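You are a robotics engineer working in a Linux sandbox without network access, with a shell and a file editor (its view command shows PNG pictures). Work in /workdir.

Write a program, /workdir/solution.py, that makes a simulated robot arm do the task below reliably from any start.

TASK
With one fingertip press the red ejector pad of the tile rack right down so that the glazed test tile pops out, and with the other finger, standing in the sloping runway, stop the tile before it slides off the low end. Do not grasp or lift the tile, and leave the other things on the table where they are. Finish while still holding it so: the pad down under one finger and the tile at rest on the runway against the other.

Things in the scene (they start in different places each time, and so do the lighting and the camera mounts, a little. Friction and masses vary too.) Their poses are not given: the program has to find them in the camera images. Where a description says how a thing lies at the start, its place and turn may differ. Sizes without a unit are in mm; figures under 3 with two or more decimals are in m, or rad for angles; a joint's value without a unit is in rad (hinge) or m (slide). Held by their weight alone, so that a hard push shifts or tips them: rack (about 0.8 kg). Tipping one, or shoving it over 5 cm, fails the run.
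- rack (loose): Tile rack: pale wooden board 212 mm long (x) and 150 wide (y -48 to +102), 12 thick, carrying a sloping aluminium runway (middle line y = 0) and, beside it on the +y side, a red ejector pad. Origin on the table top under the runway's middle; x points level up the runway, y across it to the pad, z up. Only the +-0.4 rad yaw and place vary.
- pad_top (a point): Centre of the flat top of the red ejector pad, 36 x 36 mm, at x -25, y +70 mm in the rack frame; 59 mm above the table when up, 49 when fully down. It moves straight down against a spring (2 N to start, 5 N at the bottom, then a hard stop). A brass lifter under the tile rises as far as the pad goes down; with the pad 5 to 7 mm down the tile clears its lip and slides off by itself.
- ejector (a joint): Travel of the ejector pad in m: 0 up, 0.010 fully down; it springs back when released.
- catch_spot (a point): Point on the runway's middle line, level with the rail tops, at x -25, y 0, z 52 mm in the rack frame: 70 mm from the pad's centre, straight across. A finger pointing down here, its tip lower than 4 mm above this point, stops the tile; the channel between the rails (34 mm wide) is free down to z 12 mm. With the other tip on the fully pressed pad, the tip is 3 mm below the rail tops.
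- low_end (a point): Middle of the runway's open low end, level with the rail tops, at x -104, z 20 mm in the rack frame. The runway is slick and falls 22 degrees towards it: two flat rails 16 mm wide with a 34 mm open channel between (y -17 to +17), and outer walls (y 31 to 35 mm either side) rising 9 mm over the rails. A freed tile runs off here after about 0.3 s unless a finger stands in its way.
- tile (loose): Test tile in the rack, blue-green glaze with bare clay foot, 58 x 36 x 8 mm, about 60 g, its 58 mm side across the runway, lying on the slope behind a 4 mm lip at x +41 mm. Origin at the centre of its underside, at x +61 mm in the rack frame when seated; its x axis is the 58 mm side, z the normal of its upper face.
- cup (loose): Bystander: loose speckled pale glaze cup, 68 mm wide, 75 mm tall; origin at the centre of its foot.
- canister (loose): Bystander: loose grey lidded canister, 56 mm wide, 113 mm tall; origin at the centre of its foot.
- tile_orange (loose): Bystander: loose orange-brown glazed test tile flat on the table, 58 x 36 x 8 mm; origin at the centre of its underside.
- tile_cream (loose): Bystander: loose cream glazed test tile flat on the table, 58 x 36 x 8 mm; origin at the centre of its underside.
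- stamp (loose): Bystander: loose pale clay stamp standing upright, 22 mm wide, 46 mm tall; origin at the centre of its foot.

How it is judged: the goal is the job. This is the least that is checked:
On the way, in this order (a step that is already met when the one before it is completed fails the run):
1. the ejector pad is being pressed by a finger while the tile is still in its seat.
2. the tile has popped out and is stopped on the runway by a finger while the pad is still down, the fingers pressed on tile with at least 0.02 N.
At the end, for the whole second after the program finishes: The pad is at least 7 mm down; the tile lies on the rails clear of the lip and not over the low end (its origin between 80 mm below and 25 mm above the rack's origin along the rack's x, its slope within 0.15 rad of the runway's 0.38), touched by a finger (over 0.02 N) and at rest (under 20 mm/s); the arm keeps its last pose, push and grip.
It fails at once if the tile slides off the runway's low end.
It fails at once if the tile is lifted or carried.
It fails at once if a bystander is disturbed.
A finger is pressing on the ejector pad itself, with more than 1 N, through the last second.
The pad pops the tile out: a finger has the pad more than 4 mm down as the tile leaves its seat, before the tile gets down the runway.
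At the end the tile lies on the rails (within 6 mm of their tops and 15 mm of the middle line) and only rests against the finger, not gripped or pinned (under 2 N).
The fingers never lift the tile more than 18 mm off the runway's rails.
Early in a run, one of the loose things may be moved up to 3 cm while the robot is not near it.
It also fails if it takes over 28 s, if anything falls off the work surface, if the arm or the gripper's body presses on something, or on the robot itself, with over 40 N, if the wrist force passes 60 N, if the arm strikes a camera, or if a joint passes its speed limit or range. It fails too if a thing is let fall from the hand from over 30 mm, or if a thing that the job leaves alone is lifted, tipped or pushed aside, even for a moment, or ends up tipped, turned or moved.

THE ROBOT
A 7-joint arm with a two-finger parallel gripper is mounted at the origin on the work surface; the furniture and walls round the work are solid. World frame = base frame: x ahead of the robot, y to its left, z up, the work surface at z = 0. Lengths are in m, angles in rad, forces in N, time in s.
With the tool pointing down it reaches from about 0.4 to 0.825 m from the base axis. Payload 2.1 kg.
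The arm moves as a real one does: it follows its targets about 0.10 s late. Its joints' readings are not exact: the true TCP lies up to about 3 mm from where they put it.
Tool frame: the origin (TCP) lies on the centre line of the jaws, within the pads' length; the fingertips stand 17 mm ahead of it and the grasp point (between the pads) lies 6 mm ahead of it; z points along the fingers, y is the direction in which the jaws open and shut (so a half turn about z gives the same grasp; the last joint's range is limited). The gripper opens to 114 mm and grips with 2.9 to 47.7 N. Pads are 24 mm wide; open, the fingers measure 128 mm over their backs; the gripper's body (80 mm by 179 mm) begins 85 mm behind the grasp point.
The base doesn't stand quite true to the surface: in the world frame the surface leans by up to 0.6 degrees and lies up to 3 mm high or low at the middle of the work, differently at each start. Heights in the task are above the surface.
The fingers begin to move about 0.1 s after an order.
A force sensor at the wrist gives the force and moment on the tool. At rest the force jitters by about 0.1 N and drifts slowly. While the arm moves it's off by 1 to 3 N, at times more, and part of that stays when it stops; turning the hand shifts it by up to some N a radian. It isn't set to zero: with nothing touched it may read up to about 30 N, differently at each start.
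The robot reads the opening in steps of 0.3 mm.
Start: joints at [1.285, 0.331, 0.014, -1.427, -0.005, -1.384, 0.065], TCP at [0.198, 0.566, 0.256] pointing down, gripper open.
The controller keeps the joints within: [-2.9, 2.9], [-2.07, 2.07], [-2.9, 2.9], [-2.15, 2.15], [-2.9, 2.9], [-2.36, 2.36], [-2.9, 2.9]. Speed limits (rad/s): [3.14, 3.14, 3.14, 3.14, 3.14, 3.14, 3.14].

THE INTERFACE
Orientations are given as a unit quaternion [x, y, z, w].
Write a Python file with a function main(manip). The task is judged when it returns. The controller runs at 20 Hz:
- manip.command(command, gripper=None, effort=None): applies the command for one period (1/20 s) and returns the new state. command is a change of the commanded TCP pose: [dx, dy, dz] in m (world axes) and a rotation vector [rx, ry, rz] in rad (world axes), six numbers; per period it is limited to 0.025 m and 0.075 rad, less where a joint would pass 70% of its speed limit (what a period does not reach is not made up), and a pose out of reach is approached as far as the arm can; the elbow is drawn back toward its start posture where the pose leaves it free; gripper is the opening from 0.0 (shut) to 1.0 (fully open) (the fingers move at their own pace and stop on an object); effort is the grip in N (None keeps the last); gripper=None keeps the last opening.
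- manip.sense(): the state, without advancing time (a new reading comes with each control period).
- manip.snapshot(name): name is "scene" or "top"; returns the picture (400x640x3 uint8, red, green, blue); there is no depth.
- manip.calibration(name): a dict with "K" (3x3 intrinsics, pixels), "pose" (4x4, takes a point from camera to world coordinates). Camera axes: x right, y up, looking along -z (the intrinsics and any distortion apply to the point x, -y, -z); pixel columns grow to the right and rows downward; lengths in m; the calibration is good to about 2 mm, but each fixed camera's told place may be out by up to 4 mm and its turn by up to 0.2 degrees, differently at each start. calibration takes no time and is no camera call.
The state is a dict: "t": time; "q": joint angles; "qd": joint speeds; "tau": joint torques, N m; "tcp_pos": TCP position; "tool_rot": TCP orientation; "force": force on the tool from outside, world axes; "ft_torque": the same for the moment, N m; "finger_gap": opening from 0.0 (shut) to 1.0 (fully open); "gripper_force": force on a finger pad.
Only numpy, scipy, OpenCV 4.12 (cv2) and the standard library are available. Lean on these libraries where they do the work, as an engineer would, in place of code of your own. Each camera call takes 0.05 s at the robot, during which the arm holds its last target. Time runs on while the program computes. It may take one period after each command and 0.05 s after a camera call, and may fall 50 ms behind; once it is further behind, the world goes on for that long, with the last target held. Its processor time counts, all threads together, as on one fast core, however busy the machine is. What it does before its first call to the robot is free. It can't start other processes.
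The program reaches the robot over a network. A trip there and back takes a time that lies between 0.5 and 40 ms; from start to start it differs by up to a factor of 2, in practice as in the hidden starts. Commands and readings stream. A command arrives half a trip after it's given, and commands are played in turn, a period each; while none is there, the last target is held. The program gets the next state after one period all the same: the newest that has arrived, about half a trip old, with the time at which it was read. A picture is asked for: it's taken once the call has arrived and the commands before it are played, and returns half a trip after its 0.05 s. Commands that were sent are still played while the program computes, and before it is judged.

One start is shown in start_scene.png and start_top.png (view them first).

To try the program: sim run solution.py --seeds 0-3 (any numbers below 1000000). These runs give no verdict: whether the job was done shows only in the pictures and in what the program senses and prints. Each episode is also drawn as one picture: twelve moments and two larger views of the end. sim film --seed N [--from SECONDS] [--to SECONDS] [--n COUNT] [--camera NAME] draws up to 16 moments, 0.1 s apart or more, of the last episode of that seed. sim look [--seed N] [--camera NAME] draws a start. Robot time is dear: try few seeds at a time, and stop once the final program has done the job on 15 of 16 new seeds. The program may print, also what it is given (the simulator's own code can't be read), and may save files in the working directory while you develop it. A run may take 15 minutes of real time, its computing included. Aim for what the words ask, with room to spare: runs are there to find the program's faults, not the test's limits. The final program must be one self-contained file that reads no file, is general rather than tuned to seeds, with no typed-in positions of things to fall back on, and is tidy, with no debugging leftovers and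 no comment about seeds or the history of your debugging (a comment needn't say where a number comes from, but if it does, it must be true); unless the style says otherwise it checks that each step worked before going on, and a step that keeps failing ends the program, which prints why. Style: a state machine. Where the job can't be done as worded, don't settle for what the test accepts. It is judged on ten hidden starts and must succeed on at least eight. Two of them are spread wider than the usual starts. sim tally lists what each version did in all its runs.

View /workdir/start_scene.png

View /workdir/start_top.png

```bash
cd /workdir; ls -la; sim --help; sim run --help; sim look --help; sim film --help; python3 -V; nproc
```

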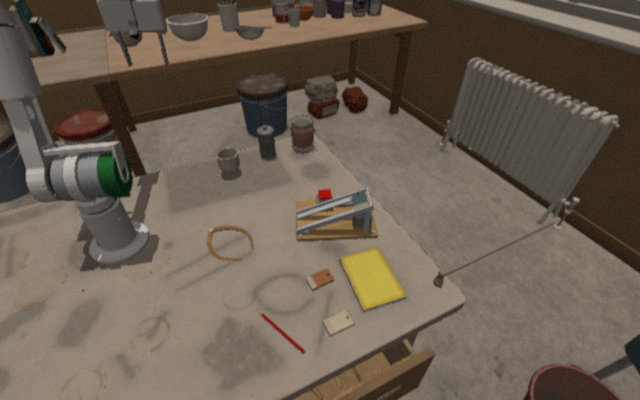

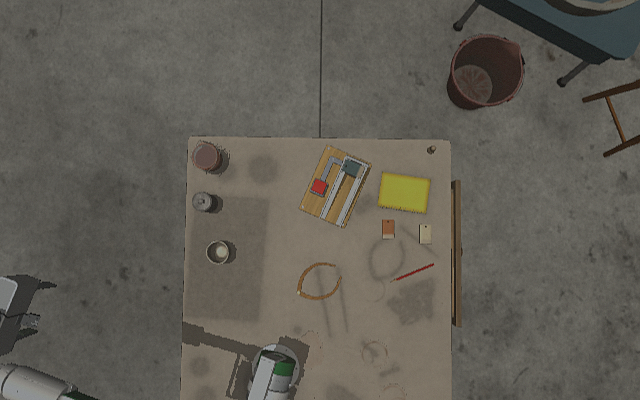

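```text
total 796
drwxr-xr-x  3 agent agent   4096 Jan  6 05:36 .
drwxr-xr-x 23 root  root    4096 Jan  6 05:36 ..
drwxr-xr-x  2 agent agent   4096 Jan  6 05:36 pics
-rw-r--r--  1 agent agent 415535 Jan  1  1970 start_scene.png
-rw-r--r--  1 agent agent 382040 Jan  1  1970 start_top.png
usage: sim [-h] {run,look,film,tally} ...

positional arguments:
  {run,look,film,tally}

options:
  -h, --help            show this help message and exit
usage: sim run [-h] [--seeds SEEDS] [--film] program

positional arguments:
  program

options:
  -h, --help     show this help message and exit
  --seeds SEEDS
  --film
usage: sim look [-h] [--seed SEED] [--camera CAMERA]

options:
  -h, --help       show this help message and exit
  --seed SEED
  --camera CAMERA
usage: sim film [-h] [--seed SEED] [--from START] [--to STOP] [--n N]
                [--camera CAMERA]

options:
  -h, --help       show this help message and exit
  --seed SEED
  --from START
  --to STOP
  --n N
  --camera CAMERA
Python 3.13.15
4
```

```bash
cd /workdir; mkdir -p data; cat > probe.py <<'E'
import numpy as np, cv2, pickle, time, os
def main(manip):
    s=manip.sense()
    d={'s':s}
    for n in ('scene','top'):
        d[n]=[manip.snapshot(n) for i in range(3)]; d['c'+n]=manip.calibration(n)
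        print(n,d['c'+n])
    print(s)
    pickle.dump(d,open('data/p_%d.pkl'%int(d['top'][0].astype(int).sum()),'wb'))
E
sim run probe.py --seeds 0-3; ls data pics; sim look --seed 4; sim tally
```

```text
seed 0: ran (1.62 s)
  peaks (forces smoothed over 0.04 s; joint_speed as a share of its limit): {'wrist_N': 0.01, 'joint_speed': 0.0}
  printed:
    scene {'K': array([[338.33810236,   0.        , 314.56251209],
           [  0.        , 338.33810236, 195.99601634],
           [  0.        ,   0.        ,   1.        ]]), 'pose': array([[ 0.90015273,  0.30541147, -0.31056224,  0.19498043],
           [-0.43477315,  0.58677129, -0.68313378, -0.73367235],
           [-0.02640789,  0.74994886,  0.66096848,  0.65433854],
           [ 0.        ,  0.        ,  0.        ,  1.        ]])}
    top {'K': array([[516.97917442,   0.        , 325.48658125],
           [  0.        , 516.97917442, 200.0175417 ],
           [  0.        ,   0.        ,   1.        ]]), 'pose': array([[ 0.00410976,  0.9983015 , -0.05811388,  0.40560398],
           [-0.99998344,  0.00386872, -0.0042596 , -0.1185107 ],
           [-0.00402754,  0.05813042,  0.99830087,  1.53710086],
           [ 0.        ,  0.        ,  0.        ,  1.        ]])}
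    {'t': 0.0, 'q': array([ 1.28497751e+00,  3.30605219e-01,  1.73347825e-02, -1.42730045e+00,
           -6.86957665e-05, -1.38030177e+00,  6.59409077e-02]), 'qd': array([-0.00099192, -0.00068764, -0.00076278,  0.00064955,  0.00159571,
            0.00232321,  0.00031565]), 'tau': array([ 4.89448825e-03, -2.41082480e+01, -8.31029065e-01,  1.24963454e+01,
           -4.12667669e-01, -1.76722823e-02,  5.27879691e-02]), 'tcp_pos': array([0.19557529, 0.56847374, 0.25523316]), 'tool_rot': array([ 8.15197896e-01,  5.79173307e-01, -4.25632557e-04, -3.23869359e-03]), 'force': array([  4.18001755,   7.89473377, -13.21479512]), 'ft_torque': array([ 0.19179513, -0.24985352, -0.08991364]), 'gripper_force': 0.0, 'finger_gap': 1.0000176149374669}
seed 1: ran (1.62 s)
  peaks (forces smoothed over 0.04 s; joint_speed as a share of its limit): {'wrist_N': 0.17, 'joint_speed': 0.0}
  printed:
    scene {'K': array([[338.33810236,   0.        , 314.56251209],
           [  0.        , 338.33810236, 195.99601634],
           [  0.        ,   0.        ,   1.        ]]), 'pose': array([[ 0.89730709,  0.2995476 , -0.3242086 ,  0.21564497],
           [-0.4413119 ,  0.59356792, -0.67299401, -0.71185857],
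           [-0.00915391,  0.74695941,  0.66480663,  0.66196468],
           [ 0.        ,  0.        ,  0.        ,  1.        ]])}
    top {'K': array([[516.97917442,   0.        , 325.48658125],
           [  0.        , 516.97917442, 200.0175417 ],
           [  0.        ,   0.        ,   1.        ]]), 'pose': array([[-0.01932879,  0.9994313 , -0.02763093,  0.42027036],
           [-0.9997894 , -0.01913033,  0.0074291 , -0.1205621 ],
           [ 0.00689629,  0.0277687 ,  0.99959059,  1.5318605 ],
           [ 0.        ,  0.        ,  0.        ,  1.        ]])}
    {'t': 0.0, 'q': array([ 1.28631137e+00,  3.34752188e-01,  1.73450180e-02, -1.42732320e+00,
           -1.87838020e-05, -1.38033883e+00,  6.64052053e-02]), 'qd': array([ 0.0058029 , -0.0002162 ,  0.00111585,  0.00141274, -0.00404454,
            0.00184526, -0.00067852]), 'tau': array([-1.70619743e-01, -1.90997115e+01, -1.00376057e+00,  1.26170348e+01,
           -3.74297874e-01,  1.08813799e-02,  5.18115823e-02]), 'tcp_pos': array([0.19483755, 0.56888053, 0.25273027]), 'tool_rot': array([ 0.81495027,  0.57952381, -0.00209587, -0.00195507]), 'force': array([ 1.13718254, -7.62557053, -3.41029259]), 'ft_torque': array([-0.08314922,  0.02203866, -0.088625  ]), 'gripper_force': 0.0, 'finger_gap': 1.0000176149374669}
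seed 2: ran (1.62 s)
  peaks (forces smoothed over 0.04 s; joint_speed as a share of its limit): {'wrist_N': 0.05, 'joint_speed': 0.0}
  printed:
    scene {'K': array([[338.33810236,   0.        , 314.56251209],
           [  0.        , 338.33810236, 195.99601634],
           [  0.        ,   0.        ,   1.        ]]), 'pose': array([[ 0.90333608,  0.2837486 , -0.32166856,  0.18967608],
           [-0.42892341,  0.60270142, -0.6728861 , -0.73653078],
           [ 0.00293961,  0.74581347,  0.66614836,  0.66023296],
           [ 0.        ,  0.        ,  0.        ,  1.        ]])}
    top {'K': array([[516.97917442,   0.        , 325.48658125],
           [  0.        , 516.97917442, 200.0175417 ],
           [  0.        ,   0.        ,   1.        ]]), 'pose': array([[-0.02909987,  0.99794135, -0.05715111,  0.38936484],
           [-0.99951726, -0.02967306, -0.00920628, -0.13877701],
           [-0.01088318,  0.05685562,  0.99832309,  1.55728363],
           [ 0.        ,  0.        ,  0.        ,  1.        ]])}
    {'t': 0.0, 'q': array([ 1.28498443,  0.33477876,  0.01726581, -1.42731001, -0.0044429 ,
           -1.38027542,  0.06643564]), 'qd': array([ 0.00055074,  0.00036939,  0.00078915, -0.00039041, -0.0048778 ,
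            0.00012413,  0.00060627]), 'tau': array([-2.74385095e-02, -1.93853171e+01, -9.81850830e-01,  1.24745614e+01,
           -5.91128407e-01, -2.40425400e-02,  5.60691857e-03]), 'tcp_pos': array([0.19700156, 0.56828419, 0.25287431]), 'tool_rot': array([ 8.15125218e-01,  5.79284316e-01, -6.94123851e-04, -2.79511775e-04]), 'force': array([ -0.31377414,  -2.82418258, -11.36700386]), 'ft_torque': array([ 0.09780888,  0.15827727, -0.04295509]), 'gripper_force': 0.0, 'finger_gap': 1.0000176149374669}
seed 3: ran (1.63 s)
  peaks (forces smoothed over 0.04 s; joint_speed as a share of its limit): {'wrist_N': 0.53, 'joint_speed': 0.01}
  printed:
    scene {'K': array([[338.33810236,   0.        , 314.56251209],
           [  0.        , 338.33810236, 195.99601634],
           [  0.        ,   0.        ,   1.        ]]), 'pose': array([[ 0.91728479,  0.24092147, -0.31708905,  0.19313832],
           [-0.39725153,  0.60940657, -0.68615949, -0.72262438],
           [ 0.0279256 ,  0.75536778,  0.6547058 ,  0.66277167],
           [ 0.        ,  0.        ,  0.        ,  1.        ]])}
    top {'K': array([[516.97917442,   0.        , 325.48658125],
           [  0.        , 516.97917442, 200.0175417 ],
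           [  0.        ,   0.        ,   1.        ]]), 'pose': array([[-0.01254563,  0.99851888, -0.05294012,  0.39218242],
           [-0.9998999 , -0.01287412, -0.00586845, -0.13298792],
           [-0.00654131,  0.0528612 ,  0.99858044,  1.55024203],
           [ 0.        ,  0.        ,  0.        ,  1.        ]])}
    {'t': 0.0, 'q': array([ 1.28336703,  0.33478435,  0.01710499, -1.42731719, -0.00497064,
           -1.3803169 ,  0.06565466]), 'qd': array([ 3.21289219e-03, -4.59596624e-05,  3.31027968e-03,  1.94265795e-04,
            1.76734032e-02, -2.78507865e-04,  3.43153554e-03]), 'tau': array([ 3.63531384e-01, -1.93445929e+01, -7.05614769e-01,  1.24336675e+01,
           -4.33919210e-01,  1.19938869e-02,  6.39005822e-02]), 'tcp_pos': array([0.19815991, 0.56786888, 0.25289134]), 'tool_rot': array([ 8.15382497e-01,  5.78922357e-01, -5.34976262e-04, -4.16046322e-05]), 'force': array([3.75654538, 0.05797237, 0.49354957]), 'ft_torque': array([ 0.00256689, -0.05252203, -0.02940973]), 'gripper_force': 0.0, 'finger_gap': 1.0000176149374669}
4 run
data:
p_71409926.pkl
p_73218025.pkl
p_74545092.pkl
p_74590656.pkl

pics:
picture: /workdir/pics/look_1.png
version 1, probe.py: 4 runs, on seeds 0-3; peak wrist force 0 N, highest fall 0 mm, largest shift of a thing to be left alone 0 mm
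The program as it stands hasn't run.
```

```bash
cd /workdir; cat > crop.py <<'E'
import numpy as np, cv2, pickle,glob
rows=[]
for f in sorted(glob.glob('data/p_*.pkl')):
    d=pickle.load(open(f,'rb'));r=[]
    for n,h in (('top',60),('scene',60)):
        im=np.mean(d[n],0).astype(np.uint8); print(np.std(np.array(d[n],float),0).mean())
        i=im.astype(int); red=((i[...,0]>2.5*i[...,1])&(i[...,0]>90)).astype(np.uint8)
        red=cv2.erode(red,np.ones((4,4)))
        k,l,st,c=cv2.connectedComponentsWithStats(red); print(n,st[1:],c[1:])
        j=1+np.argmin(np.linalg.norm(c[1:]-[330,200],axis=1)); x,y=c[j].astype(int); x+=12
        r.append(cv2.resize(d[n][0][y-h:y+h,x-h:x+h],None,fx=6,fy=6,interpolation=cv2.INTER_CUBIC))
    rows.append(np.hstack(r))
cv2.imwrite('pics/c0.png',np.vstack(rows[:2])[...,::-1]);cv2.imwrite('pics/c1.png',np.vstack(rows[2:])[...,::-1])
E
python3 crop.py
```

View /workdir/pics/look_1.png

View /workdir/pics/c0.png

View /workdir/pics/c1.png

```text
1.17443566179211
top [[276 185  11  11  76]] [[281.07894737 190.30263158]]
1.663340276394476
scene [[292 177  10   7  37]] [[296.97297297 179.97297297]]
1.1606374972777023
top [[316 188   9   9  75]] [[319.88 192.24]]
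1.6986626886139418
scene [[316 198  10   6  41]] [[320.29268293 200.46341463]]
1.1515281423722699
top [[283 185  10   9  65]] [[287.70769231 188.86153846]]
1.6883169381807381
scene [[303 169   8   5  36]] [[306.19444444 170.88888889]]
1.1424125311034716
top [[313 179  10  10  67]] [[317.65671642 183.43283582]]
1.6192525649725007
scene [[327 181   9   5  39]] [[330.46153846 182.92307692]]
```

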